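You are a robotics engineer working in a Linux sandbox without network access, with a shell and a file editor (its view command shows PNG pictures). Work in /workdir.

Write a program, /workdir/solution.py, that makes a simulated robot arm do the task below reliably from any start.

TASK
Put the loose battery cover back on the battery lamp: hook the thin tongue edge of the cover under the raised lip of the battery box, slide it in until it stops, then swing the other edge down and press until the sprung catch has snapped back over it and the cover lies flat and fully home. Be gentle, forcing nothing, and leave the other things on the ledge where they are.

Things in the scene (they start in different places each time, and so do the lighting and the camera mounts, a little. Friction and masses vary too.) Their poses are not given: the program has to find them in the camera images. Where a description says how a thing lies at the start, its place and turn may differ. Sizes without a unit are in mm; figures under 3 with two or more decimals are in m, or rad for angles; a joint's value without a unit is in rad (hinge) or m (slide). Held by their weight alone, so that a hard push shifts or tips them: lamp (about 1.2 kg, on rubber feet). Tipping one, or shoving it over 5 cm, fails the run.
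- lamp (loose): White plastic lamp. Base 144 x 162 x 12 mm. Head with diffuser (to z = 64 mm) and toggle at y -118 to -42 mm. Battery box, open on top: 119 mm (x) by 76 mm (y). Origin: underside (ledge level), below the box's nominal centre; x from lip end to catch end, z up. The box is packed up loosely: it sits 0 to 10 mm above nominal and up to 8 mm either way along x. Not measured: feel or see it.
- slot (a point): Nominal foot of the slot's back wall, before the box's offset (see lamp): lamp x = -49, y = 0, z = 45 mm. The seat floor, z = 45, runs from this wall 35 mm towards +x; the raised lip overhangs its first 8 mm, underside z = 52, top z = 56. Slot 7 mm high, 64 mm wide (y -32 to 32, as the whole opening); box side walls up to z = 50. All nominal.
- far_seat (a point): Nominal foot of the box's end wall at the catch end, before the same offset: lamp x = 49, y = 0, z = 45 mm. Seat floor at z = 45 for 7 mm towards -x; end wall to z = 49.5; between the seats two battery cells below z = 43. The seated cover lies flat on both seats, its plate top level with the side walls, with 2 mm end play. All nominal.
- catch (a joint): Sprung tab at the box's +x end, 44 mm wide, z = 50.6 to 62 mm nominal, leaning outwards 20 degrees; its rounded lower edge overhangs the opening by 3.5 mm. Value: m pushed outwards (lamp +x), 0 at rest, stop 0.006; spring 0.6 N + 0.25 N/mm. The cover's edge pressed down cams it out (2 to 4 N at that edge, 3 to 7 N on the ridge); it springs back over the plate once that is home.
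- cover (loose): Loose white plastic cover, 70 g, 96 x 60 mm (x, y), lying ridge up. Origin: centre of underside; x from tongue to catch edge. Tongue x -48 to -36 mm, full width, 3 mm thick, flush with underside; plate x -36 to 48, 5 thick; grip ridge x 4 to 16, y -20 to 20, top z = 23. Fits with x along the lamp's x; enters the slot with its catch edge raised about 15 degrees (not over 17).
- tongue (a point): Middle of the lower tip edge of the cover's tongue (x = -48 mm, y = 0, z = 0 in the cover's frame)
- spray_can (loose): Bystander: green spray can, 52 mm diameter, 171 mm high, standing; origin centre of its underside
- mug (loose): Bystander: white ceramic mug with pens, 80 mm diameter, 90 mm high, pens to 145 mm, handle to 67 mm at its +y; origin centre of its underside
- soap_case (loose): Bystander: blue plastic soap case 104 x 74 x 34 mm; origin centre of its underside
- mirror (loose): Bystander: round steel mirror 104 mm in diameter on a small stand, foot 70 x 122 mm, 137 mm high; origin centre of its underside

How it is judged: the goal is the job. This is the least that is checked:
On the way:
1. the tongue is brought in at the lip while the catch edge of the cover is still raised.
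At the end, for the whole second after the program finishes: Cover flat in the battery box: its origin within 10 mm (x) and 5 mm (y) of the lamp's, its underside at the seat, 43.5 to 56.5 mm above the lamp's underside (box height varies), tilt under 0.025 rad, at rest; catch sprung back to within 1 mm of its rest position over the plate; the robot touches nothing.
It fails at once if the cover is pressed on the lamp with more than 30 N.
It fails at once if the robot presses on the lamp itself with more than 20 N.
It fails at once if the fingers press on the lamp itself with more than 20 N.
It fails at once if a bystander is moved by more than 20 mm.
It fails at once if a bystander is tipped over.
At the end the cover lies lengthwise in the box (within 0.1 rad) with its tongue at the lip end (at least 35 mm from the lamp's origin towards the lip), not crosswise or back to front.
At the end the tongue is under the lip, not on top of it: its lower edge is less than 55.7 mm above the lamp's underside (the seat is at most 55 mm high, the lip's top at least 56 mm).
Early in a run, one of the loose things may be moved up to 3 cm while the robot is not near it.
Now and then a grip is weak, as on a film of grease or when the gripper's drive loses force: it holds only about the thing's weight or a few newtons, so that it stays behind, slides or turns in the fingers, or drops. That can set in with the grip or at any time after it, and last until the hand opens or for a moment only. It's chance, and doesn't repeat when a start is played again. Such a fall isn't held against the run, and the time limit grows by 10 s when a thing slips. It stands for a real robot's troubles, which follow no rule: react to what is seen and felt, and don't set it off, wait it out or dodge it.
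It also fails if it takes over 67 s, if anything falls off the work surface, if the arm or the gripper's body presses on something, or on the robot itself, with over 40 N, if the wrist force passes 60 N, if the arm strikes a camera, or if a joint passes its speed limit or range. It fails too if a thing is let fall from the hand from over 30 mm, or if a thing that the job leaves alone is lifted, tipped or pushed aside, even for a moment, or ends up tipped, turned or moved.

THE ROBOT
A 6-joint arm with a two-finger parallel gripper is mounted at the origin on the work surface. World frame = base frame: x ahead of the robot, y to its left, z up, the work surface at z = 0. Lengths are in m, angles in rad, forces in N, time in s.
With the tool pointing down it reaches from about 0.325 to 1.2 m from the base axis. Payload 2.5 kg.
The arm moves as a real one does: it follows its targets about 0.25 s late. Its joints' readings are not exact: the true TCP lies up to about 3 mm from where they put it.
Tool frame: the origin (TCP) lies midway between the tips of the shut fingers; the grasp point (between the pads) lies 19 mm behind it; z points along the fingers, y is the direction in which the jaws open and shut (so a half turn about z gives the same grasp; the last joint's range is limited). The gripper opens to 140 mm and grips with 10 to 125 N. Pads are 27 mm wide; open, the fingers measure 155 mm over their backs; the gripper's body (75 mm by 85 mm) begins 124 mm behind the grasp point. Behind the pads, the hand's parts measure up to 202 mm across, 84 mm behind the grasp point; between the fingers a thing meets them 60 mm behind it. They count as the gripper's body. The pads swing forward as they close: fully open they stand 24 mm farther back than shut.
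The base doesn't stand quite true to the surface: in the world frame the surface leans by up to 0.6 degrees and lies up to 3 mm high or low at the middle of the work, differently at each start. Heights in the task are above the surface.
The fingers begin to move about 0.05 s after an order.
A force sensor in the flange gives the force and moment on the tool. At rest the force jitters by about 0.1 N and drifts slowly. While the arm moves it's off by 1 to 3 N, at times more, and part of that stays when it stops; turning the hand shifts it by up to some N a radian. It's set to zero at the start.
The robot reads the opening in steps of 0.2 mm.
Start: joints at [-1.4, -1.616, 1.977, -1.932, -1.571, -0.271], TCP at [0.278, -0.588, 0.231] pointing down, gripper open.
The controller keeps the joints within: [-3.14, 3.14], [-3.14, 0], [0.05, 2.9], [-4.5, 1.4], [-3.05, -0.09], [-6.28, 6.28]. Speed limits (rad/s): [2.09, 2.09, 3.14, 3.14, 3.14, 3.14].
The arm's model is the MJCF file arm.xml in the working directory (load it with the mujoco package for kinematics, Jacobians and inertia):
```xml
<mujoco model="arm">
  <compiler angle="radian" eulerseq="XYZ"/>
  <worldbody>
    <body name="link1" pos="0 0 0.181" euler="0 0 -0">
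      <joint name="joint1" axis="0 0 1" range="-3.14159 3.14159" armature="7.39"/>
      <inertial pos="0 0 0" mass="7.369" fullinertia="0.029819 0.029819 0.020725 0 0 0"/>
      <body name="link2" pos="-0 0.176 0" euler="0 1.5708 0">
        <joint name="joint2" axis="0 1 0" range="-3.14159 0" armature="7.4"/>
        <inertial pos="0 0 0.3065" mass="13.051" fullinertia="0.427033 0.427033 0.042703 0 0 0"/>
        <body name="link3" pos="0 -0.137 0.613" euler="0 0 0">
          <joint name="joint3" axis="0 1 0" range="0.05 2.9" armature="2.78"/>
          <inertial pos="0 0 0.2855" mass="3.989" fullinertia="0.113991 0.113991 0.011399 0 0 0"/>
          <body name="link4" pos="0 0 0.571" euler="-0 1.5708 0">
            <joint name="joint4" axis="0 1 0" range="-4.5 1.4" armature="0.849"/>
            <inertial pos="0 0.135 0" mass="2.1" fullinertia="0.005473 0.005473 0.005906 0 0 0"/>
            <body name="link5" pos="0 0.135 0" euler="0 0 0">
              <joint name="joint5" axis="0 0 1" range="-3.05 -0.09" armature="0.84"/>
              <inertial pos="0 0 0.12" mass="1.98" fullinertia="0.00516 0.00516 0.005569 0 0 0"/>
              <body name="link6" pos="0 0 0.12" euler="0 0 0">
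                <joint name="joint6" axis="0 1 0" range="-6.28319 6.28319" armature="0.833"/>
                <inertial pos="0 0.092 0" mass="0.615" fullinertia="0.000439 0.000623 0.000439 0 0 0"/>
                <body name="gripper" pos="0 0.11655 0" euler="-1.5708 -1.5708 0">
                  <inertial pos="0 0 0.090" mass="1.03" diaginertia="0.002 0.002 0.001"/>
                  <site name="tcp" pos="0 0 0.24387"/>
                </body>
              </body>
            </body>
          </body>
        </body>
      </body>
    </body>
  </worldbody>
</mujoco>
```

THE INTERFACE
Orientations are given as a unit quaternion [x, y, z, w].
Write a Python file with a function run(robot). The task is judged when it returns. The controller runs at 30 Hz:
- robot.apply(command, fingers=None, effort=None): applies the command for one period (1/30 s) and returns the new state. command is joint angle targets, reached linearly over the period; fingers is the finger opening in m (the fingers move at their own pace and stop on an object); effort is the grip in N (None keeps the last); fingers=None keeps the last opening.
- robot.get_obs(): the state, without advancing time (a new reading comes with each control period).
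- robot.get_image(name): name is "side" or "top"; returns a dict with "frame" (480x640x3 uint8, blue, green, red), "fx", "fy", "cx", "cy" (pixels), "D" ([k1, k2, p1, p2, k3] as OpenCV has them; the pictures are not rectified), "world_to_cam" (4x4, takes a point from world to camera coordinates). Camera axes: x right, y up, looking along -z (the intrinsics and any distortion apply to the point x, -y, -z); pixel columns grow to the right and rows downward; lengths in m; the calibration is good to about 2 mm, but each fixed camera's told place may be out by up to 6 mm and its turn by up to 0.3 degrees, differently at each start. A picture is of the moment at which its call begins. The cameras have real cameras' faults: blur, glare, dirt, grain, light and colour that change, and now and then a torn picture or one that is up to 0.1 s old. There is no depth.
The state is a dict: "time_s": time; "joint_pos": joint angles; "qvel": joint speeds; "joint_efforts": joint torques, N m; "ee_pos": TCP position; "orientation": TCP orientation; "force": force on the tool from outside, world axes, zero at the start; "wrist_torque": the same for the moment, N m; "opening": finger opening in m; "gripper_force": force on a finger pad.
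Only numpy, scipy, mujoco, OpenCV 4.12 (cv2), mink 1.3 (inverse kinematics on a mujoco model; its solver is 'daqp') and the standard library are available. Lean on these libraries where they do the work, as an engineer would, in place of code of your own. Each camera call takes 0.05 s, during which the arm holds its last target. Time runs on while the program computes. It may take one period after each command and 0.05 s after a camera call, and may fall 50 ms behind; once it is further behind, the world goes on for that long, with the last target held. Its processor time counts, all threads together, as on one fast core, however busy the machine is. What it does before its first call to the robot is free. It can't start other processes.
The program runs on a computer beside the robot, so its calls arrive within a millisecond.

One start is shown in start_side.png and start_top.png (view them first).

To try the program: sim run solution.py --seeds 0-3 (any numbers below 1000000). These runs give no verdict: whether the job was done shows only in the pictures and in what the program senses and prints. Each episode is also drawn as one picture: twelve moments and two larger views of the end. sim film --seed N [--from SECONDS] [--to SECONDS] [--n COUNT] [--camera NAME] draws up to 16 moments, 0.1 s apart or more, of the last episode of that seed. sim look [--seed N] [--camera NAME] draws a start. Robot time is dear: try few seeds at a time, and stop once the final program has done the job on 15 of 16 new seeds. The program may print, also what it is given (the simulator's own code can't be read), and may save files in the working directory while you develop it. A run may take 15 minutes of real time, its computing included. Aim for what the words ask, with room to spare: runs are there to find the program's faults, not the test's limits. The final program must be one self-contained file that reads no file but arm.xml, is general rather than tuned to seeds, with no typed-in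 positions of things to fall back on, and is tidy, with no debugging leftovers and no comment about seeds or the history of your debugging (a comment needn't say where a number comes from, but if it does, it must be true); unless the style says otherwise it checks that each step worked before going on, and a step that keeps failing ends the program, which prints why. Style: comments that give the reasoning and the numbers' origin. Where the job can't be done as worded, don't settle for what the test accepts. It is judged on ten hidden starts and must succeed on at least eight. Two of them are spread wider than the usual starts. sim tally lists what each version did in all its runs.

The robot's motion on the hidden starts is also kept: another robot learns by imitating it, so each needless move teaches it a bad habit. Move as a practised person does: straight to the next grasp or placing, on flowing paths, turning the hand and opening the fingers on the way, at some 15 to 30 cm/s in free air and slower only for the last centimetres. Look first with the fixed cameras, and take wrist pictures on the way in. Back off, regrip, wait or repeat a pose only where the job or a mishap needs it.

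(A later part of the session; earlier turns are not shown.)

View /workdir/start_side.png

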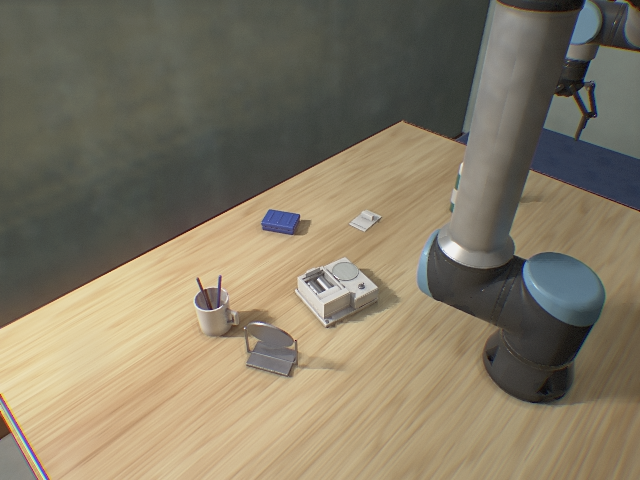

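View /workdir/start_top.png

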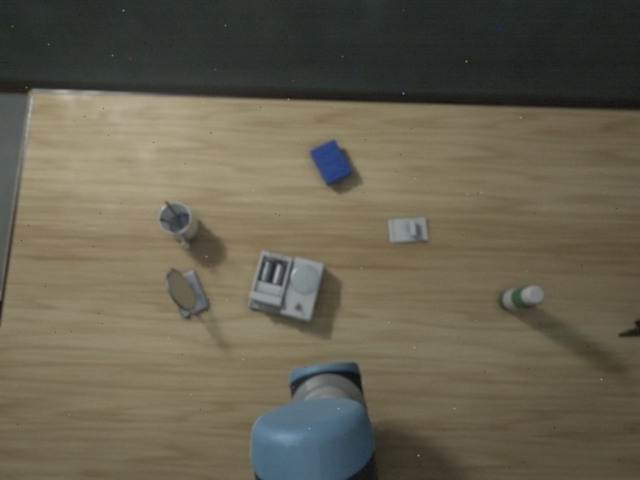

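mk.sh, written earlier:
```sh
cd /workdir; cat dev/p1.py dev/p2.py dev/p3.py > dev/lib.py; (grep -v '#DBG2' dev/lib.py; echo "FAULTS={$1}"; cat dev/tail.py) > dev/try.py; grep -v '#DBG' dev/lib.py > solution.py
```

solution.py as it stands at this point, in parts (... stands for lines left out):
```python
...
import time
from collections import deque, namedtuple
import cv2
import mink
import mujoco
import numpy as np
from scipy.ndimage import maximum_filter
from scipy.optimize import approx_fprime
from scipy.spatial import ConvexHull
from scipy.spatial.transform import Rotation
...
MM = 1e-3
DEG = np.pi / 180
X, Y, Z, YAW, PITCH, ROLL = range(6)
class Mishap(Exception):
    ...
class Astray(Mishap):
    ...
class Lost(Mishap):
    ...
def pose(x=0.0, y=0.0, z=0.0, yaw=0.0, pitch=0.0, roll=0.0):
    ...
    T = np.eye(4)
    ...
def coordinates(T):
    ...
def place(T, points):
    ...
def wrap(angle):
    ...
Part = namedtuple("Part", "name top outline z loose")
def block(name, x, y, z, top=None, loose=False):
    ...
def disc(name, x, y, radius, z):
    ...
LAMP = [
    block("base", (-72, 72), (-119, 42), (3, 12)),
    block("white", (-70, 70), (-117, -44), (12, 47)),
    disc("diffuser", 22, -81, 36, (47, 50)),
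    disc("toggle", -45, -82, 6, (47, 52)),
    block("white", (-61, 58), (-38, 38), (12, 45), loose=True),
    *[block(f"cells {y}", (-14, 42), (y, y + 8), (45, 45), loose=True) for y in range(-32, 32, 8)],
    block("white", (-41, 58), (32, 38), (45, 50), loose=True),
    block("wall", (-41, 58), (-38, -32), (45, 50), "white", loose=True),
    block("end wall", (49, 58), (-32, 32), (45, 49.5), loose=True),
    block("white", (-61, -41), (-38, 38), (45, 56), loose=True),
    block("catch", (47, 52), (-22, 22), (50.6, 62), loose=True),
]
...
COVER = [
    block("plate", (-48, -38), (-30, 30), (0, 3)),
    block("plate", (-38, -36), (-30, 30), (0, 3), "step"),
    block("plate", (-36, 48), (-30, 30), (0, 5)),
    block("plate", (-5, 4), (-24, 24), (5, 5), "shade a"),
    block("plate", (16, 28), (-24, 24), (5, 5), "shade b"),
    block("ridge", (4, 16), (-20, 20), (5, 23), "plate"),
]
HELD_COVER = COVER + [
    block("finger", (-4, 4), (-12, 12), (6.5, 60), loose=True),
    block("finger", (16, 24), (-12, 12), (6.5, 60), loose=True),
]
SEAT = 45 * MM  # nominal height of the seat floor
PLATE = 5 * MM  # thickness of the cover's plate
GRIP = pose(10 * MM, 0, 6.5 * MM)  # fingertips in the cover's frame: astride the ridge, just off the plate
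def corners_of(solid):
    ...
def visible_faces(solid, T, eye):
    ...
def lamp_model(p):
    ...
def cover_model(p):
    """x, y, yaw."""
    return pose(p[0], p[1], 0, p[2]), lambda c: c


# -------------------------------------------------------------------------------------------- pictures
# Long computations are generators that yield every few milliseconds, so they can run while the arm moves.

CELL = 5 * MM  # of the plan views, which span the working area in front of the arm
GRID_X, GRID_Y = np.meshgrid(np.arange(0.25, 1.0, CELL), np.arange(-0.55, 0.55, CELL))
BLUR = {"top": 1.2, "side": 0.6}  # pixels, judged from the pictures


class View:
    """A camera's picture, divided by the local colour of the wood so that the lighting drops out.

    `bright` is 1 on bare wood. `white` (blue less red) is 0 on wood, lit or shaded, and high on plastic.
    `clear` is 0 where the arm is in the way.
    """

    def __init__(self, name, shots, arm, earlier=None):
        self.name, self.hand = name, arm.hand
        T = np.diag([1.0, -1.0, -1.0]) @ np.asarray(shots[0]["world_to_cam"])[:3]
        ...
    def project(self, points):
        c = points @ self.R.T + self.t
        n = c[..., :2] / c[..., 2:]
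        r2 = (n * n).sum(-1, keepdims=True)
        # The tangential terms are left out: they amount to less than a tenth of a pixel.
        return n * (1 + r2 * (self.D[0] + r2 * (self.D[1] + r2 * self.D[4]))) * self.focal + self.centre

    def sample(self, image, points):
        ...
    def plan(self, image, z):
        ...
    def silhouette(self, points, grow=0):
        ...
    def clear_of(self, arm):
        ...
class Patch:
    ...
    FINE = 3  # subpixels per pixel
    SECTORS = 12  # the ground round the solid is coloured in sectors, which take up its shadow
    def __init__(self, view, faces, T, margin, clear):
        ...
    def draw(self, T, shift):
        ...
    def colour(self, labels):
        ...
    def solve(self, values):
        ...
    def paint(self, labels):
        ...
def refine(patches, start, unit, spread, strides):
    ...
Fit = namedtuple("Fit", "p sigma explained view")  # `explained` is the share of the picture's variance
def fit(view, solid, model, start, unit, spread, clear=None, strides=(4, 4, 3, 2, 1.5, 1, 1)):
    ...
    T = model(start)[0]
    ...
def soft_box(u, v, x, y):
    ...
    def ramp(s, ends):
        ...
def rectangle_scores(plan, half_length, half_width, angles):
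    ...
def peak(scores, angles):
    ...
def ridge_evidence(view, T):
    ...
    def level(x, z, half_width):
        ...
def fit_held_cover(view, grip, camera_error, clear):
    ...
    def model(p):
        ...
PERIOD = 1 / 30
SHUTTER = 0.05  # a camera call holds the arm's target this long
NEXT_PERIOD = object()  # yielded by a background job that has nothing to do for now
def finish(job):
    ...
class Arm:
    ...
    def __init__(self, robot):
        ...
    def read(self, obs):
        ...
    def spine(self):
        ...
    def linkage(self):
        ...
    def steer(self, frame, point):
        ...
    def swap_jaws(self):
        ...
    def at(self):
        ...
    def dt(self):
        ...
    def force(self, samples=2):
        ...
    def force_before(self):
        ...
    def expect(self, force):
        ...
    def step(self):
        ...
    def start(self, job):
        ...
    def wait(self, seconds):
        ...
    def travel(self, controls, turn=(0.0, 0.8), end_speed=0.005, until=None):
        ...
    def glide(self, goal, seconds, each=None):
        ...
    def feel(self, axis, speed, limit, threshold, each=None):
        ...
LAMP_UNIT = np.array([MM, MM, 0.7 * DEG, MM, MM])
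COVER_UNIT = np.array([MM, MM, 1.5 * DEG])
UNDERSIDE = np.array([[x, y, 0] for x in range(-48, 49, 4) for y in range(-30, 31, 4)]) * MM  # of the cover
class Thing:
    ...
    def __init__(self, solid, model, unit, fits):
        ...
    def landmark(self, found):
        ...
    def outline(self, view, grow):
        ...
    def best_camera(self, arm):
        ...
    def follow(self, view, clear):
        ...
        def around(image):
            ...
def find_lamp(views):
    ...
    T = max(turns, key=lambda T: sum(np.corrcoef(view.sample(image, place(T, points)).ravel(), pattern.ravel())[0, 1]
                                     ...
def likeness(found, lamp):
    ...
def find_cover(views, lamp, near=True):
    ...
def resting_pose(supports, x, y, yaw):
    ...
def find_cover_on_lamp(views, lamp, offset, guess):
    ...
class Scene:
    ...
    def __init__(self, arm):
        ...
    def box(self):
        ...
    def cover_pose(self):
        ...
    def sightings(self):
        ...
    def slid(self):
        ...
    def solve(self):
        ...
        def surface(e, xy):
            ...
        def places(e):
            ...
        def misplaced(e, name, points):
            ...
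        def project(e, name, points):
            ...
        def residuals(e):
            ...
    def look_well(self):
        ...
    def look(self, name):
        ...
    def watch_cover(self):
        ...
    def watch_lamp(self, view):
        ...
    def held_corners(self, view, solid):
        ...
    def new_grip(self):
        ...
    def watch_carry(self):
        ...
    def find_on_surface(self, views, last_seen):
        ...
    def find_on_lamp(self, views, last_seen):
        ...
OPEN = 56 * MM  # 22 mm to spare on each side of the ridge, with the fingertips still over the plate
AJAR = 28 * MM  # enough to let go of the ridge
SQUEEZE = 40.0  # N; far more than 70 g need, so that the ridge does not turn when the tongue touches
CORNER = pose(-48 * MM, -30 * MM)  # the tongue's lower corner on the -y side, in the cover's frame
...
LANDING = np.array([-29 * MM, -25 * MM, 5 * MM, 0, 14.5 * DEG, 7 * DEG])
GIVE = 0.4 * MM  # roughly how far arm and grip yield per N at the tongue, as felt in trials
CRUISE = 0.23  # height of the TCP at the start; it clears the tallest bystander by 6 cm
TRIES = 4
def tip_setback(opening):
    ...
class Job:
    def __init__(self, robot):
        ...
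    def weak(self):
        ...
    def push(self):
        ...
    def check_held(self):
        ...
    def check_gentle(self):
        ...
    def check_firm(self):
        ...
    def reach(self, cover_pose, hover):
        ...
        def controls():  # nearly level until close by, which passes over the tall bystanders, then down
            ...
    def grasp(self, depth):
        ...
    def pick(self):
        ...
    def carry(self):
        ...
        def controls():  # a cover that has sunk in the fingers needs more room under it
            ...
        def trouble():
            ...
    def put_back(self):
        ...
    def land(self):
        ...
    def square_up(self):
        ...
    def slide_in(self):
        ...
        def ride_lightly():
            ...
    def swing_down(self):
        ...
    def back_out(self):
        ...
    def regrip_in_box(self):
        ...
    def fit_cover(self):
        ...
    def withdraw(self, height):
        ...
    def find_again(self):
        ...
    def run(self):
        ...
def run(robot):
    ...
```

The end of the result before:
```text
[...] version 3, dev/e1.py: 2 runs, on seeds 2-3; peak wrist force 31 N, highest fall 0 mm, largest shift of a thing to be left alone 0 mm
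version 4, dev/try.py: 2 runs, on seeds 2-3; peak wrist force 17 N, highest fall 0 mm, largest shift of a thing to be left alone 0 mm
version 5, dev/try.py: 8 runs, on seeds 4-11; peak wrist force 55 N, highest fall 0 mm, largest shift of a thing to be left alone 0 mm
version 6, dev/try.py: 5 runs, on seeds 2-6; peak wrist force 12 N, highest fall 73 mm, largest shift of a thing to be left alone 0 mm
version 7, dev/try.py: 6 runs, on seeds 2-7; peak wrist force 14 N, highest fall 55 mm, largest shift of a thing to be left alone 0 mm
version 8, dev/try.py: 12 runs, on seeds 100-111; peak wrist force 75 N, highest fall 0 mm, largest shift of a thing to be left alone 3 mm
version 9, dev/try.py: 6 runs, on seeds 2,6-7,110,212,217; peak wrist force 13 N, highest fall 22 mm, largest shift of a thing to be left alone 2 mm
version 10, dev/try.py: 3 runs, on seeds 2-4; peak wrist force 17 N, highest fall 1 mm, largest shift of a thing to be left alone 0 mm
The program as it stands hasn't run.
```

```bash
cd /workdir && sed -n 311,378p solution.py
```

```bash
cd /workdir && sed -n 645,990p solution.py
```

```bash
cd /workdir && sed -n 990,1320p solution.py
```

```text

Fit = namedtuple("Fit", "p sigma explained view")  # `explained` is the share of the picture's variance


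def fit(view, solid, model, start, unit, spread, clear=None, strides=(4, 4, 3, 2, 1.5, 1, 1)):
    """Fit one solid in one picture; None if it is hidden."""
    T = model(start)[0]
    patch = Patch(view, visible_faces(solid, T, view.eye), T, 5 + 2 * strides[0], view.clear if clear is None else clear)
    result = yield from refine([(patch, model)], start, unit, spread, strides)
    return result and Fit(*result, patch.explained, view)


def soft_box(u, v, x, y):
    """1 inside a rectangle given in mm and 0 outside, with edges as soft as the top camera's."""
    def ramp(s, ends):
        return np.clip(np.minimum(s - ends[0], ends[1] - s) / 7 + 0.5, 0, 1)
    return ramp(u, x) * ramp(v, y)


def rectangle_scores(plan, half_length, half_width, angles):
    """How like a light rectangle on a darker ground a plan view is (-1 to 1), by angle and place."""
    radius = np.hypot(half_length, half_width) + 12
    n = round(radius * MM / CELL)
    y, x = np.mgrid[-n:n + 1, -n:n + 1] * CELL / MM
    window = (np.hypot(x, y) <= radius).astype(np.float32)
    window /= window.sum()
    variance = cv2.filter2D(plan * plan, -1, window) - cv2.filter2D(plan, -1, window) ** 2
    spread = np.sqrt(np.abs(variance) + 0.03 ** 2)  # the floor keeps wood grain from scoring
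    scores = []
    for a in angles:
        yield
        t = soft_box(x * np.cos(a) + y * np.sin(a), y * np.cos(a) - x * np.sin(a),
                     (-half_length, half_length), (-half_width, half_width))
        t -= (t * window).sum()
        scores.append(cv2.filter2D(plan, -1, np.float32(t * window / np.sqrt((t * t * window).sum()))) / spread)
    return np.array(scores)


def peak(scores, angles):
    k, i, j = np.unravel_index(scores.argmax(), scores.shape)
    return np.array([GRID_X[i, j], GRID_Y[i, j], angles[k]]), scores[k, i, j]


def ridge_evidence(view, T):
    """Positive if a cover at T has its bright ridge top and dark tongue step where they belong."""
    def level(x, z, half_width):
        line = np.c_[np.full(9, x), np.linspace(-half_width, half_width, 9), np.full(9, z)] * MM
        return view.sample(view.bright, place(T, line)[None]).mean()
    ridge = level(10, 23, 14) - (level(0, 23, 14) + level(20, 23, 14)) / 2
    step = (level(-42, 4, 22) + level(-31, 5, 22)) / 2 - level(-36.5, 4, 22)
    return ridge + step


def fit_held_cover(view, grip, camera_error, clear):
    """Fit cover and fingers together. The parameters are how far the camera misplaces both (across and
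    up the picture), and the fingers' y, z and roll on the cover, relative to GRIP."""
    start = np.r_[view.R[:2] @ camera_error, coordinates(np.linalg.inv(GRIP) @ grip)[[Y, Z, ROLL]]]

    def model(p):
        fingers = GRIP @ pose(0, p[2], p[3], 0, 0, p[4]) @ np.linalg.inv(GRIP)
        T = pose(*(p[:2] @ view.R[:2])) @ view.hand @ np.linalg.inv(fingers @ GRIP)
        return T, lambda c: place(fingers, c)

    found = yield from fit(view, HELD_COVER, model, start, [MM, MM, MM, MM, 1.5 * DEG], [9, 9, 6, 4, 4], clear,
                           strides=(4, 4, 4, 3, 2, 1.5, 1, 1))
    return found, found and model(found.p)[0]
```

```text


def find_lamp(views):
    """The lamp is the big white rectangle seen from above; its dark cells tell which way it is turned."""
    top, angles = views["top"], np.arange(0, 180, 6) * DEG
    middle, score = peak((yield from rectangle_scores(top.plan(top.white, 0.04), 71, 80, angles)), angles)
    if score < 0.6:
        raise Mishap("the lamp is not to be seen")
    u, v = np.meshgrid(np.arange(-60, 61, 4.0), np.arange(-112, 37, 4.0))
    pattern = -soft_box(u, v, (-14, 42), (-32, 32)) - 0.4 * (np.hypot(u - 22, v + 81) < 36)
    points = np.dstack([u, v, np.full_like(u, 48)]) * MM
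    turns = [pose(*middle[:2], 0, middle[2] + k * np.pi / 2) @ pose(y=39 * MM) for k in range(4)]
    matt = [cv2.morphologyEx(view.bright, cv2.MORPH_OPEN, np.ones((5, 5), np.uint8)) for view in views.values()]
    T = max(turns, key=lambda T: sum(np.corrcoef(view.sample(image, place(T, points)).ravel(), pattern.ravel())[0, 1]
                                     for view, image in zip(views.values(), matt)))
    start = np.r_[coordinates(T)[[X, Y, YAW]], 0, 5 * MM]
    # The box's place along x shows best from above, and its height only from the side.
    above = yield from fit(top, LAMP, lamp_model, start, LAMP_UNIT, [9, 9, 9, 5, 1])
    if above is None:
        raise Mishap("the lamp is hidden")
    # Looking aslant, the side camera may misplace the lamp by 30 mm along its line of sight.
    side, rough = views["side"], []
    sight = (above.p[:2] - side.eye[:2]) / np.linalg.norm(above.p[:2] - side.eye[:2])
    for along in (-18 * MM, 0, 18 * MM):
        start = above.p + np.r_[along * sight, 0, 0, 0]
        rough.append((yield from fit(side, LAMP, lamp_model, start, LAMP_UNIT, [9, 9, 1, 0.1, 0.1], strides=(5, 5, 4, 3))))
    aside = max(filter(None, rough), key=lambda found: found.explained, default=None)
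    if aside:
        aside = yield from fit(side, LAMP, lamp_model, aside.p, LAMP_UNIT, [9, 9, 3, 2, 3])
    return Thing(LAMP, lamp_model, LAMP_UNIT, [above] + [aside] * bool(aside and aside.explained > 0.55))


def likeness(found, lamp):
    """How like the cover a fitted candidate is: (its ridge evidence, its colour's misfit to the lamp's)."""
    view, T = found.view, cover_model(found.p)[0]
    on_lamp, points = lamp.outline(view, -3) > 0, place(T, UNDERSIDE * 0.85 + [0, 0, PLATE])[None]
    ratio = np.percentile(view.sample(view.red, points), 35) / np.percentile(view.red[on_lamp], 70)
    return ridge_evidence(view, T), abs(1 - ratio)


def find_cover(views, lamp, near=True):
    """The cover is the small white rectangle with a ridge that every camera able to see the spot shows
    lying on the surface. `near` masks the part of the plan to search. None if there is none."""
    angles = np.arange(0, 180, 12) * DEG
    maps, clear, total, cameras = {}, {}, 0.0, 0.0
    for name, view in views.items():
        clear[name] = view.clear & (1 - lamp.outline(view, 1))
        scores = yield from rectangle_scores(view.plan(view.white * clear[name], PLATE), 48, 30, angles)
        not_blue = cv2.blur(view.plan(view.red, PLATE), (9, 9)) > 0.6  # the soap case is about the same size
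        visible = cv2.blur(view.plan(np.float32(clear[name]), PLATE), (13, 13)) > 0.75
        maps[name] = scores * not_blue
        # Each camera may be 10 mm out, so its scores are spread that far before they are added.
        total, cameras = total + maximum_filter(maps[name], (1, 5, 5)) * visible, cameras + visible
    total = total / (np.maximum(cameras, 1) + 0.1) * near  # two cameras agreeing count for more than one
    best_merit, best = 0.55, None
    for _ in range(5):
        middle, score = peak(total, angles)
        distance = np.hypot(GRID_X - middle[0], GRID_Y - middle[1])
        total[:, distance < 0.06] = 0
        if score + 0.1 < best_merit:
            break
        around = (distance < 0.025) & (np.abs(wrap(2 * (angles - middle[2]))) < 30 * DEG)[:, None, None]
        starts = {name: peak(maps[name] * around, angles) for name in views}
        for turn in (0, np.pi):
            fits = []
            for name, (start, own_score) in starts.items():
                if own_score > 0.45:
                    found = yield from fit(views[name], COVER, cover_model, np.r_[start[:2], middle[2] + turn],
                                           COVER_UNIT, [9, 9, 9], clear[name], strides=(4, 3, 2, 1, 1))
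                    fits += [found] * bool(found and found.explained > 0.6)
            if not fits:
                continue
            # The mirror's foot fits well but is darker and has no ridge; the can and the mug fit badly.
            # In trial pictures the cover's merit was over 0.7, and that of other things at most 0.55.
            evidence, tint = np.mean([likeness(found, lamp) for found in fits], 0)
            merit = score + 0.2 * np.tanh(evidence / 0.2) - tint - np.mean([1 - found.explained for found in fits])
            if evidence > 0.05 and merit > best_merit:
                best_merit, best = merit, Thing(COVER, cover_model, COVER_UNIT, fits)
    return best


def resting_pose(supports, x, y, yaw):
    """How a cover laid at (x, y, yaw) comes to rest: on the convex hull of the blocks' tops under it."""
    under = place(pose(x, y, 0, yaw), UNDERSIDE)[:, None, :2]
    low, high = supports
    heights = (((under > low[:, :2]) & (under < high[:, :2])).all(2) * high[:, Z]).max(1)
    planes = ConvexHull(np.vstack([np.c_[UNDERSIDE[:, :2], heights], [0, 0, -1]])).equations
    planes = planes[planes[:, Z] > 0]
    a, b, c, d = planes[np.argmin(-planes[:, 3] / planes[:, Z])]
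    return np.array([x, y, -d / c, yaw, np.arctan(-a / c), np.arctan(-b / c)])


def find_cover_on_lamp(views, lamp, offset, guess):
    """The pose, in the lamp's frame, of a cover that fell on the lamp near `guess` (x, y, yaw), or None.

    White on white it shows no outline to search for. So resting poses are scored by how much they turn
    white of what was not white in the first pictures, and the best are then fitted in both cameras at
    once, with the lamp drawn behind them. `offset` is that of the box.
    """
    cameras = []
    for name, first in lamp.fits.items():
        view, (T, shift) = views[name], lamp_model(np.r_[first.p[:3] + lamp.moved, first.p[3:]])
        slide = np.diff(view.project(lamp.landmark(first) + np.outer([0, 1], [*lamp.moved[:2], 0])), axis=0)
        before = cv2.warpAffine(cv2.merge([first.view.bright, first.view.white]), np.c_[np.eye(2), slide.T],
                                view.clear.shape[::-1])
        now = cv2.merge([view.bright, view.white])
        white = np.percentile(before[lamp.outline(view, -3) > 0], 70, axis=0)
        gain = np.minimum(np.abs(now - before).sum(2), 0.5) - np.minimum(np.abs(now - white).sum(2), 0.5)
        faces = [(n, shift(c) if loose else c, False) for n, c, loose in visible_faces(LAMP, T, view.eye)]
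        cameras.append((view, T, np.float32(gain * view.clear), faces))

    spans = [corners_of([part]) + part.loose * offset for part in LAMP]
    supports = np.array([c.min(0) for c in spans]), np.array([c.max(0) for c in spans])
    steps = np.arange(-48, 49, 8) * MM
    poses = [resting_pose(supports, guess[0] + x, guess[1] + y, guess[2] + turn)
             for x in steps for y in steps for turn in np.arange(-36, 37, 12) * DEG]
    poses = np.array([p for p in poses if np.hypot(p[PITCH], p[ROLL]) < 35 * DEG])
    if len(poses) == 0:
        return None
    scores = np.array([sum(view.sample(gain, place(T @ pose(*p), UNDERSIDE + [0, 0, PLATE])[None]).mean()
                           + 0.2 * ridge_evidence(view, T @ pose(*p)) for view, T, gain, _ in cameras) for p in poses])
    unit, results = np.array([MM, MM, MM, 1.5 * DEG, 1.5 * DEG, 2 * DEG]), []
    for _ in range(8):
        start = poses[scores.argmax()]
        scores[(np.abs(poses - start)[:, [X, Y, YAW]] < [10 * MM, 10 * MM, 15 * DEG]).all(1)] = -np.inf
        back, patches = np.linalg.inv(pose(*start)), []
        for view, T, _, faces in cameras:
            lying = [(n, place(pose(*start), c), True) for n, c, _ in visible_faces(COVER, T @ pose(*start), view.eye)]
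            patches.append((Patch(view, faces + lying, T, 13, view.clear),
                            lambda p, T=T: (T, lambda c: place(pose(*p) @ back, c))))
        result = finish(refine(patches, start, unit, [8, 8, 3, 6, 3, 3], (4, 4, 3, 2, 1, 1)))
        if result:
            evidence = np.mean([ridge_evidence(view, T @ pose(*result[0])) for view, T, _, _ in cameras])
            results.append((np.mean([patch.explained for patch, _ in patches]) + 0.2 * evidence, evidence, result[0]))
    _, evidence, best = max(results, key=lambda result: result[0], default=(0, 0, None))
    return pose(*best) if evidence > 0.05 else None


class Scene:
    """Where the box and the cover are, in the arm's own reckoning, from all that has been seen and felt."""

    def __init__(self, arm):
        self.arm = arm
        self.touches = []  # points of the surface that the fingers have felt
        self.held = []  # pictures of the cover in the present grip: (Fit, pixel of the cover's origin)
        self.earlier = []  # sightings from earlier grips: (the cover's origin, its pixel)
        self.grip = GRIP
        self.views = {}
        self.views = self.look_well()
        self.lamp = finish(find_lamp(self.views))
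        self.cover = finish(find_cover(self.views, self.lamp))
        if self.cover is None:
            raise Mishap("the cover is not to be seen")
        self.rise = np.clip(self.lamp.fits["side"].p[4], MM, 9 * MM) if "side" in self.lamp.fits else 5 * MM
        self.solve()

    @property
    def box(self):
        """Frame of the battery box: the lamp's axes, with its origin in the middle of the seat."""
        return pose(*self.box_at + [*self.lamp.moved[:2], 0], self.lamp.yaw + self.lamp.moved[2])

    @property
    def cover_pose(self):
        return pose(*self.cover_at + [*self.cover.moved[:2], 0], self.cover.yaw + self.cover.moved[2])

    @property
    def sightings(self):
        """Of the held cover. A stale picture shows the moving hand behind its place, and is left out."""
        if not self.held:
            return self.earlier
        errors = np.array([found.p[:2] for found, _ in self.held])
        usual = np.median(errors, 0) if len(errors) > 2 else errors[0]
        return self.earlier + [((found.view.hand @ np.linalg.inv(self.grip))[:3, 3], pixel)
                               for found, pixel in self.held if np.linalg.norm(found.p[:2] - usual) < 5 * MM]

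    @property
    def slid(self):
        """Whether the last two pictures show the cover sunk or turned in the fingers, well beyond noise."""
        return len(self.held) > 1 and all(found.p[3] > 6 * MM or abs(found.p[4]) > 7 * DEG
                                          for found, _ in self.held[-2:])

    def solve(self):
        """Least squares over the cameras' errors, the surface's height and lean, and the things' places.

        Seeing the cover in the hand ties the side camera to the arm. The unknowns are scaled by their
        standard deviations, taken as a little over half the limits that the task gives.
        """
        things = self.lamp, self.cover
        guess = np.array([np.mean([t.landmark(found)[:2] for found in t.fits.values()], 0) for t in things])
        seen = [(k, name, found.view.project(thing.landmark(found)))
                for k, thing in enumerate(things) for name, found in thing.fits.items()]
        in_hand = [np.array(column) for column in zip(*self.sightings)]

        def surface(e, xy):
            return e[12] * 2 * MM + (xy - guess.mean(0)) @ e[13:15] * 0.3 * DEG

        def places(e):
            xy = guess + e[16:].reshape(2, 2) * MM
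            return np.c_[xy, surface(e, xy) + [SEAT + self.rise + e[15] * 2.5 * MM, PLATE]]

        def misplaced(e, name, points):
            error = e[:6] if name == "top" else e[6:12]
            skew = np.cross(np.eye(3), error[3:] * 0.17 * DEG)
            return error[:3] * 3.5 * MM + (points - self.views[name].eye) @ skew

        def project(e, name, points):
            return self.views[name].project(points + misplaced(e, name, points))

        def residuals(e):
            at = places(e)
            parts = [e[:16]] + [(project(e, name, at[k]) - pixel) / 0.5 for k, name, pixel in seen]
            parts += [[(surface(e, point[:2]) - point[Z]) / MM for point in self.touches]]
            if in_hand:  # these pictures share most of their errors, so together they count as one
                points, pixels = in_hand
                parts += [(project(e, "side", points) - pixels).ravel() / (0.4 * np.sqrt(len(points)))]
            return np.concatenate(parts)

        nominal = np.zeros(20)  # the errors are so small that the problem is linear
        slopes = approx_fprime(nominal, residuals, 1e-3)
        best = np.linalg.lstsq(slopes, -residuals(nominal), rcond=None)[0]
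        self.box_at, plate = places(best)
        self.side_error = misplaced(best, "side", plate)
        self.cover_at = plate - [0, 0, PLATE]

    def look_well(self):
        """Both cameras, with the arm at rest."""
        return {name: View(name, [self.arm.robot.get_image(name) for _ in range(3)], self.arm, self.views.get(name))
                for name in BLUR}

    def look(self, name):
        yield name
        return View(name, [self.arm.shot], self.arm, self.views[name])

    def watch_cover(self):
        """On the way to the cover: look whether it has been moved, until the fingers are almost there."""
        while self.arm.hand[Z, 3] > self.cover_at[Z] + (0.07 if self.cover.unconfirmed is None else 0.025):
            name = np.linalg.norm(self.arm.hand[:3, 3] - self.cover_at) < 0.4 and self.cover.best_camera(self.arm)
            if name:
                view = yield from self.look(name)
                yield from self.cover.follow(view, view.clear)
            yield from [NEXT_PERIOD] * (8 if name and self.cover.unconfirmed is None else 2)

    def watch_lamp(self, view):
        """One look at whether the lamp has been moved; `view` is used if it is of the right camera."""
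        name = self.lamp.best_camera(self.arm)
        if name:
            if view.name != name:
                view = yield from self.look(name)
            yield from self.lamp.follow(view, view.clear & (1 - view.silhouette(self.held_corners(view, HELD_COVER), 4)))

    def held_corners(self, view, solid):
        """Where the held cover's corners should appear to this camera."""
        return place(view.hand @ np.linalg.inv(self.grip), corners_of(solid)) + self.side_error * (view.name == "side")

    def new_grip(self):
        self.earlier, self.held, self.grip = self.sightings, [], GRIP

    def watch_carry(self):
        """While carrying: see how the cover sits in the fingers, and keep an eye on the lamp."""
        while True:
            view = yield from self.look("side")
            # White on white, the cover's edges are lost against the lamp, so that part is left out.
            inside = view.silhouette(self.held_corners(view, COVER), -3)
            clear = view.clear & (inside | (1 - self.lamp.outline(view, 2)))
            found, T = yield from fit_held_cover(view, self.grip, self.side_error, clear)
            if found and found.explained > 0.6:
                self.held.append((found, view.project(T[:3, 3])))
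                offsets, weights = zip(*[(f.p[2], 1 / f.sigma[2] ** 2) for f, _ in self.held])
                self.grip = GRIP @ pose(y=np.average(offsets, weights=weights))
                yield NEXT_PERIOD
                self.solve()
            yield from self.watch_lamp(view)
            yield from [NEXT_PERIOD] * (6 if self.lamp.unconfirmed is None else 1)

    def find_on_surface(self, views, last_seen):
        """Look for a lost cover within 15 cm of where it was last; True if it lies on the surface."""
        near = np.hypot(GRID_X - last_seen[X, 3], GRID_Y - last_seen[Y, 3]) < 0.15
        cover = finish(find_cover(views, self.lamp, near))
        if cover:
            self.cover = cover
            self.solve()
        return cover is not None

    def find_on_lamp(self, views, last_seen):
        """The world pose of a lost cover that lies on the lamp, or None."""
        offset = np.array([self.lamp.fits["top"].p[3], 0, self.rise])
        lamp = self.box @ pose(*-offset - [0, 0, SEAT])
        found = find_cover_on_lamp(views, self.lamp, offset, coordinates(np.linalg.inv(lamp) @ last_seen)[[X, Y, YAW]])
        return None if found is None else lamp @ found


# ------------------------------------------------------------------------------------------------- job

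OPEN = 56 * MM  # 22 mm to spare on each side of the ridge, with the fingertips still over the plate
AJAR = 28 * MM  # enough to let go of the ridge
SQUEEZE = 40.0  # N; far more than 70 g need, so that the ridge does not turn when the tongue touches
CORNER = pose(-48 * MM, -30 * MM)  # the tongue's lower corner on the -y side, in the cover's frame
# Where that corner arrives, in the box's frame: over the middle of the bare seat floor (x -41 to -14) and
# 7 mm from the near wall. The pitch clears the catch and still fits the slot. The roll keeps the cover's
# other side above the far wall (5 mm high) even if the corner is 15 mm further from the near one.
LANDING = np.array([-29 * MM, -25 * MM, 5 * MM, 0, 14.5 * DEG, 7 * DEG])
GIVE = 0.4 * MM  # roughly how far arm and grip yield per N at the tongue, as felt in trials
CRUISE = 0.23  # height of the TCP at the start; it clears the tallest bystander by 6 cm
TRIES = 4


def tip_setback(opening):
    """How far the fingertips stand behind the TCP. They swing on an arc, so it grows about as the square
    of the opening; touches on the cover lying on the surface put it near 2.5 mm at OPEN."""
    return 2.5 * MM * (opening / OPEN) ** 2


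class Job:
    def __init__(self, robot):
        self.arm = Arm(robot)
        self.scene = Scene(self.arm)
        self.holding = False
        self.on_lamp = None  # the cover's pose, if it has fallen on the lamp
        self.pick_spot = coordinates(self.scene.cover_pose @ GRIP)  # the hand's pose on taking it from the surface
        self.landing = LANDING.copy()
        self.zero = np.zeros(3)  # the force reading just before the cover touches the lamp
        self.floor = self.wall = None  # the corner's z on the seat and its y at the near wall, once felt

    @property
    def weak(self):
        return self.arm.obs["gripper_force"] < SQUEEZE / 2

    @property
    def push(self):
        """The force of the lamp on the cover, in the box's axes."""
        return self.arm.force() - self.zero

    def check_held(self):
        if self.arm.empty:
            raise Lost("the cover fell out of the fingers")

    def check_gentle(self):
        self.check_held()
        if np.linalg.norm(self.push) > 14:  # twice what the catch needs, half of what is allowed
            raise Mishap("the cover met hard resistance")

    def check_firm(self):
        self.check_gentle()
        if self.weak:
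            raise Mishap("the grip went weak")
```

```text

    # Picking up

    def reach(self, cover_pose, hover):
        """Bring the open fingers astride the ridge, `hover` over the plate; cover_pose() may change."""
        arm = self.arm
        arm.steer(np.eye(4), np.eye(4))
        # Of the two equal grasps, take the one that leaves the last joint near the middle of its range.
        cover = coordinates(cover_pose())
        turn = np.arctan2(cover[Y], cover[X]) - np.arctan2(arm.aim[Y], arm.aim[X]) + arm.obs["joint_pos"][5]
        if abs(wrap(cover[YAW] - arm.aim[YAW] - turn)) > np.pi / 2:
            arm.swap_jaws()
        heading, height = arm.aim[YAW] + turn, arm.aim[Z]

        def controls():  # nearly level until close by, which passes over the tall bystanders, then down
            over, goal = (coordinates(cover_pose() @ pose(GRIP[X, 3], 0, PLATE - tip_setback(OPEN) + z))
                          for z in (0.7 * (height - cover[Z]), hover))
            goal[YAW] = heading + wrap(goal[YAW] - heading)
            return [np.r_[over[:2], height, over[YAW:]], over, goal]

        arm.fingers, arm.effort = OPEN, SQUEEZE
        arm.travel(controls)

    def grasp(self, depth):
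        """Feel down for the plate, by at most `depth`, and close on the ridge. Returns the point touched."""
        arm = self.arm
        arm.steer(arm.frame @ pose(*arm.aim) @ arm.point, np.eye(4))
        setback = tip_setback(arm.fingers)
        touch = arm.feel(Z, 0.004, -depth, 1.2)  # the fingertips are stiff: even this speed peaks at some 10 N
        if touch is None:
            raise Lost("the fingers did not find the cover's plate")
        arm.aim[Z] = touch + setback + GRIP[Z, 3] - PLATE
        arm.wait(0.15)
        for _ in range(TRIES):
            arm.fingers = 0.0
            arm.wait(0.35)
            if arm.empty or arm.obs["opening"] > 14 * MM:
                raise Lost("the fingers did not close on the ridge")
            if not self.weak:
                return place(arm.frame, [0, 0, touch + setback])
            print("The grip is weak: closing the hand afresh.")
            arm.fingers = AJAR
            arm.wait(0.25)
        raise Mishap("the grip stays weak")

    def pick(self):
        """The surface's height is known to some 5 mm, so the fingers slow down that far above the plate."""
        arm, scene = self.arm, self.scene
        scene.new_grip()
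        if self.on_lamp is None:
            arm.start(scene.watch_cover())
            self.reach(lambda: scene.cover_pose, 5 * MM)
            scene.touches = [self.grasp(15 * MM) - [0, 0, PLATE]]
            self.pick_spot = coordinates(arm.frame @ pose(*arm.aim))
        else:
            self.reach(lambda: self.on_lamp, 8 * MM)
            self.grasp(20 * MM)
        self.holding = True

    # Carrying

    def carry(self):
        """Take the cover to the landing, turning and tilting it on the way.

        If the grip fails early, put the cover back, take it afresh and return False. Later than that the
        box is the nearer place to rest it.
        """
        arm, scene = self.arm, self.scene
        arm.steer(np.eye(4), np.eye(4))
        start = arm.aim.copy()
        heading = start[YAW] + wrap(coordinates(scene.box)[YAW] - start[YAW])
        high = scene.box_at[Z] + 0.075  # the tilted tongue then clears the toggle and the lip by about 2 cm

        def controls():  # a cover that has sunk in the fingers needs more room under it
            landing = pose(z=12 * MM * scene.slid) @ pose(*self.landing)
            goal = coordinates(scene.box @ landing @ np.linalg.inv(CORNER) @ scene.grip)
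            goal[YAW] = heading + wrap(goal[YAW] - heading)
            return [np.r_[p[:2], high, p[YAW:]] for p in (start, start, goal, goal)] + [goal]

        def trouble():
            back, on = (np.linalg.norm(arm.aim[:2] - end[:2]) for end in (self.pick_spot, scene.box_at))
            return arm.empty or (back < 0.8 * on and (self.weak or scene.slid))

        arm.start(scene.watch_carry())
        try:
            arrived = arm.travel(controls, turn=(0.1, 0.85), end_speed=0.009, until=trouble)
        except Astray:
            if np.linalg.norm(arm.aim[:2] - controls()[-1][:2]) > 8 * MM:
                raise
            arm.aim[Z] += 5 * MM  # it merely reached the box early
            arm.wait(0.6)
            arrived = True
        arm.start(None)
        self.check_held()
        if not arrived:
            self.put_back()
        return arrived

    def put_back(self):
        print("The grip is failing: setting the cover down to take it afresh.")
        arm = self.arm
        over = self.pick_spot + [0, 0, (16 if self.scene.slid else 4) * MM, 0, 0, 0]
        over[YAW] = arm.aim[YAW] + wrap(over[YAW] - arm.aim[YAW])
        level = np.r_[over[:2], max(over[Z], arm.aim[Z]), over[YAW:]]
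        arm.travel(lambda: [level, level, over], until=lambda: arm.empty)
        self.check_held()
        arm.feel(Z, 0.006, self.pick_spot[Z] - 0.5 * MM, 1.2)
        arm.aim[Z] += 2 * MM
        arm.fingers = AJAR
        arm.wait(0.4)
        self.scene.new_grip()
        self.grasp(22 * MM)

    # Fitting. The steered point is the tongue's corner, in the box's frame.

    def land(self):
        """Lower the corner on to the seat, and hover a millimetre above it."""
        arm = self.arm
        self.zero, self.floor, self.wall = arm.force_before(), None, None
        touch = arm.feel(Z, 0.009, -10 * MM, 1.2, self.check_gentle)
        if touch is None:
            raise Astray("the tongue did not find the seat")
        self.zero, self.floor = arm.force_before(), touch + 1.7 * GIVE  # the force has grown to some 1.7 N
        arm.aim[Z] = self.floor + 1 * MM
        self.check_firm()
        if self.scene.slid:
            raise Mishap("the cover has shifted in the fingers")
        arm.wait(0.2)

    def square_up(self):
        """Find the near wall, step 2 mm back from it, and roll the tongue level between the walls."""
        arm = self.arm
        arm.expect(self.zero)
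        # The wall is felt where it is: the grip's give and the lean of the cover's side about cancel.
        self.wall = arm.feel(Y, 0.009, -43 * MM, 1.4, self.check_firm)
        if self.wall is None:
            if (arm.force(8) - self.zero)[Y] < 0.35:
                self.landing[Y] = LANDING[Y] + 6 * MM
                raise Astray("the corner came down beyond the side wall")
            self.wall = -32 * MM
            raise Mishap("the cover slid in the fingers at the side wall")
        arm.aim[Y] = self.wall + 2 * MM
        arm.expect(self.zero)
        touch = arm.feel(ROLL, 10 * DEG, -8 * DEG, 1.4, self.check_firm)
        if touch is None or touch > 1.5 * DEG:  # on top of the far wall it would touch at 3 degrees
            raise Mishap("the tongue does not lie level between the walls")
        # The far corner, 60 mm away, has gone past level by the hover's millimetre and the grip's give.
        arm.aim[ROLL] = touch + (1 * MM + 1.7 * GIVE) / (60 * MM)
        arm.glide(arm.aim - np.array([3, 0, 0.5, 0, 0, 0]) * MM, 0.25, self.check_gentle)

    def slide_in(self):
        """Slide the tongue under the lip until it stops. From here on the box guides the cover, so even a
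        weak grip will do."""
        arm = self.arm

        def ride_lightly():
            self.check_gentle()
            arm.aim[Z] += max(self.push[Z] - 2, 0) * 2 * GIVE * PERIOD

        stop = arm.feel(X, 0.014, -60 * MM, 2.2, ride_lightly)
        if stop is None or stop > -42 * MM:  # the lip's edge is at -41, the back wall at -49
            raise Mishap("the tongue did not slide to the back of the slot")

    def swing_down(self):
        """Pivot about the tongue, and press until the cover lies on both seats."""
        arm = self.arm
        self.zero[:2] = arm.force_before()[:2]
        pitch, hover = arm.aim[PITCH], arm.aim[Z]
        for u in np.linspace(0, 1, 45):
            # Half a degree past level makes up for the surface's lean, so the catch edge gets its share.
            arm.aim[PITCH] = pitch + (-0.5 * DEG - pitch) * np.sin(u * np.pi / 2) ** 1.5
            # Give way sideways, keep 1 N against the back of the slot, and rise if the load passes 7 N.
            arm.aim[:3] += (self.push - [1, 0, 7]) * GIVE * PERIOD
            arm.aim[Z] = max(arm.aim[Z], hover)
            arm.step()
            self.check_gentle()
            if self.push[Z] > 9 and arm.at[PITCH] > 3 * DEG:
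                raise Mishap("the cover came down on top of the catch or a wall")
        # The catch needs up to 7 N on the ridge; with the arm's lag the press ends at about 10 N.
        while self.push[Z] < 7:
            if arm.aim[Z] < self.floor - 5 * MM:
                raise Mishap("the cover found no seat")
            arm.aim[Z] -= 0.0015 * PERIOD
            arm.step()
        arm.wait(0.1)
        # With its far edge on a wall or the catch, the ridge (58 mm from the tongue) is over 2.5 mm too high.
        proud = arm.at[Z] + 58 * MM * np.sin(arm.at[PITCH]) - self.floor
        if proud > 1.5 * MM:
            raise Mishap("the cover stands proud")

    def back_out(self):
        """Raise the catch edge and draw the tongue out. False if the catch holds on: the cover is home."""
        arm = self.arm
        while arm.aim[PITCH] < LANDING[PITCH]:
            turn = (3 if arm.aim[PITCH] < 3 * DEG else 15) * DEG * PERIOD  # slowly while the catch may hold
            arm.aim[PITCH] += turn
            # A tongue that has been levered up comes down first, or the lip would hold on instead.
            arm.aim[Z] = max(self.floor + 1 * MM, arm.aim[Z] - 60 * MM * turn)
            arm.step()
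            if self.push[Z] < -2.5 and arm.at[PITCH] < 3 * DEG:
                arm.aim[[Z, PITCH]] = self.floor + 0.5 * MM, -0.5 * DEG
                arm.wait(0.5)
                return False
        arm.glide(np.r_[LANDING[X], arm.aim[Y:]], 0.7)
        return True

    def regrip_in_box(self):
        """Let the cover settle, its tongue on the seat and its underside on the catch, and take it afresh.

        The catch, 17 mm high and 80 mm on, holds it at 12 degrees. Between the walls it lies level; where
        it first lands it leans on the far wall at 5 degrees.
        """
        arm = self.arm
        box, point = arm.frame, arm.point
        floor = arm.at[Z] if self.floor is None else self.floor
        if self.wall is None:
            if arm.aim[Y] < self.landing[Y] - 1 * MM:
                arm.glide(np.r_[arm.aim[X], self.landing[Y], arm.aim[Z:]], 0.4)
                arm.wait(0.2)
            y, roll = self.landing[Y], 5 * DEG
        else:
            y, roll = self.wall + 1 * MM, 0
            self.landing[Y] = self.wall + 7 * MM
        arm.fingers = AJAR
        arm.wait(0.15)
        arm.glide(np.array([arm.aim[X], y, floor, 0, 12.5 * DEG, roll]), 0.45)
        self.scene.new_grip()
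        self.grasp(22 * MM)
        arm.steer(box, point)
        clear_of_walls = arm.aim + [0, 0, 12 * MM, 0, 0, 0]
        goal = np.r_[self.landing[:2], arm.aim[Z] + 4 * MM, self.landing[YAW:]]
        arm.travel(lambda: [clear_of_walls, clear_of_walls, goal], turn=(0.0, 0.6), end_speed=0.009)

    def fit_cover(self):
        arm = self.arm
        arm.steer(self.scene.box, np.linalg.inv(CORNER) @ self.scene.grip)
        for attempt in range(1, TRIES + 1):
            try:
                self.land()
                self.square_up()
                self.slide_in()
                self.swing_down()
                return
            except (Lost, Astray):
                raise
            except Mishap as why:
                height = max(arm.aim[Z], arm.at[Z])
                arm.aim = arm.at  # stop where the arm is, not where it was heading
                arm.aim[Z] = height
                if arm.aim[X] < LANDING[X] - 2 * MM and not self.back_out():
                    return
                if attempt == TRIES:
                    raise
                print(f"Taking the cover afresh in the box: {why}.")
                self.regrip_in_box()

    def withdraw(self, height):
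        """Open the fingers, and lift them to `height` if they are lower."""
        arm = self.arm
        arm.steer(np.eye(4), np.eye(4))
        arm.aim[Z] += 1 * MM
        arm.fingers = max(AJAR, arm.fingers, arm.obs["opening"] + 10 * MM)
        self.holding = False
        arm.wait(0.15)
        if height > arm.aim[Z]:
            arm.glide(np.r_[arm.aim[:2], height, arm.aim[YAW:]], 0.3 + 5 * (height - arm.aim[Z]))
            arm.wait(0.3)

    def find_again(self):
        """Look for the lost cover, on the surface first and then on the lamp."""
        arm, scene = self.arm, self.scene
        last_seen = arm.last_full @ np.linalg.inv(GRIP)
        self.on_lamp = None
        x, y = place(np.linalg.inv(scene.box), last_seen[:3, 3])[:2]
        beside_lamp = abs(x) > 0.1 or abs(y + 0.04) > 0.11  # its base, and 3 cm round it
        self.withdraw(0.12 if beside_lamp else 0)
        if beside_lamp and scene.find_on_surface(scene.look_well(), last_seen):
            return
        # Swung 0.4 rad to the right, the arm hides the spot from neither camera.
        aside = np.r_[place(pose(yaw=-0.4), last_seen[:3, 3])[:2], CRUISE, arm.aim[YAW] - 0.4, 0, 0]
        up = np.r_[arm.aim[:2], aside[Z:]]
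        arm.travel(lambda: [up, up, up, aside], turn=(0.3, 1.0), end_speed=0.05)
        arm.wait(0.4)
        views = scene.look_well()
        if not scene.find_on_surface(views, last_seen):
            self.on_lamp = scene.find_on_lamp(views, last_seen)
            if self.on_lamp is None:
                raise Mishap("the cover lies where it can't be found, or can't be taken by its ridge")

    def run(self):
        for attempt in range(1, TRIES + 1):
            try:
                if not self.holding:
                    self.pick()
                if not any(self.carry() for _ in range(TRIES)):
                    raise Mishap("the grip keeps failing")
                self.fit_cover()
                self.withdraw(self.arm.hand[Z, 3] + 0.06)
                return
            except (Lost, Astray) as why:
                self.arm.start(None)
                if attempt == TRIES:
                    raise
                print(f"Trying again: {why}.")
                if isinstance(why, Lost) or not self.holding:
                    self.find_again()


def run(robot):
    try:
        Job(robot).run()
        print("The cover is home.")
    except Mishap as why:
        print(f"Stopped: {why}.")
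```

```bash
cd /workdir && python - <<'E'
import re
def sub(f,a,b):
    s=open(f).read(); assert s.count(a)==1,(f,a,s.count(a)); open(f,'w').write(s.replace(a,b))
sub('dev/p1.py','''    patch = Patch(view, visible_faces(solid, T, view.eye), T, 5 + 2 * strides[0], view.clear if clear is None else clear)
''','''    clear = view.clear if clear is None else clear
    patch = Patch(view, visible_faces(solid, T, view.eye), T, 5 + 2 * strides[0], clear)
''')
sub('dev/p1.py','they amount to less than a tenth of a pixel.','they amount to about a tenth of a pixel.')
sub('dev/p1.py','''    `bright` is 1 on bare wood. `white` (blue less red) is 0 on wood, lit or shaded, and high on plastic.
    `clear` is 0 where the arm is in the way.''','''    `bright` and `red` are 1 on bare wood. `white` (blue less red) is 0 on wood, lit or shaded, and high
    on plastic. `clear` is 0 where the arm is in the way.''')
sub('dev/p3.py','''        rough.append((yield from fit(side, LAMP, lamp_model, start, LAMP_UNIT, [9, 9, 1, 0.1, 0.1], strides=(5, 5, 4, 3))))
''','''        found = yield from fit(side, LAMP, lamp_model, start, LAMP_UNIT, [9, 9, 1, 0.1, 0.1], strides=(5, 5, 4, 3))
        rough.append(found)
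''')
sub('dev/p3.py','''            yield from self.lamp.follow(view, view.clear & (1 - view.silhouette(self.held_corners(view, HELD_COVER), 4)))
''','''            behind_cover = view.silhouette(self.held_corners(view, HELD_COVER), 4)
            yield from self.lamp.follow(view, view.clear & (1 - behind_cover))
''')
sub('dev/p3.py','''        standard deviations, taken as a little over half the limits that the task gives.
''','''        standard deviations, taken as a little over half the limits that the task gives. In order: the
        top camera's shift and turn (6), the side camera's (6), the surface (3), the box's height (1), and
        x and y of box and cover (4).
''')
sub('dev/p3.py','''    turns = [pose(*middle[:2], 0, middle[2] + k * np.pi / 2) @ pose(y=39 * MM) for k in range(4)]
    matt = [cv2.morphologyEx(view.bright, cv2.MORPH_OPEN, np.ones((5, 5), np.uint8)) for view in views.values()]
''','''    # The lamp's origin is 39 mm from the middle of its base. Opening the pictures removes the cells' glints.
    turns = [pose(*middle[:2], 0, middle[2] + k * np.pi / 2) @ pose(y=39 * MM) for k in range(4)]
    matt = [cv2.morphologyEx(view.bright, cv2.MORPH_OPEN, np.ones((5, 5), np.uint8)) for view in views.values()]
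''')
E
sh dev/mk.sh; awk 'length>120' solution.py; python -m pyflakes solution.py 2>/dev/null; ls dev | head -50; ls dev/* -d | wc -l; sed -n 1,40p dev/vs.py
```

```text
det.pkl
e1.py
e1_body.py
end.py
geo.pkl
geo.py
grab.py
lib.py
mk.sh
p1.py
p1_vision.py
p2.py
p3.py
rp.py
t1.py
t2.py
t3.py
tail.py
tr.py
try.py
v0.py
v1.py
v2.py
vs.py
vs.txt
25
import sys; sys.path.insert(0,'dev')
from rp import *
import re,lib
src=open('dev/lib.py').read().replace("if score + 0.15 < best_merit:","if score < 0.4:"); G={}; exec(src,G)
for k,(o,i) in starts().items():
    A=G['Arm'](Fake(o,i)); b=io.StringIO(); t=time.time()
    try:
        with contextlib.redirect_stdout(b): S=G['Scene'](A)
    except G['Mishap'] as e: print(k,e,b.getvalue()); continue
    c=sorted([(float(re.search(r'merit (\S+)',l)[1]),l) for l in b.getvalue().splitlines()])[::-1]
    P=lambda l:l[:l.index('sc')]
    oth=[l for m,l in c if P(l)!=P(c[0][1])]; fl=[l for m,l in c[1:] if P(l)==P(c[0][1])]
    print(k,c[0][1][9:],'| flip',re.findall(r'ev \S+|merit \S+',fl[0]) if fl else '','| other',oth[0][9:] if oth else '')
```

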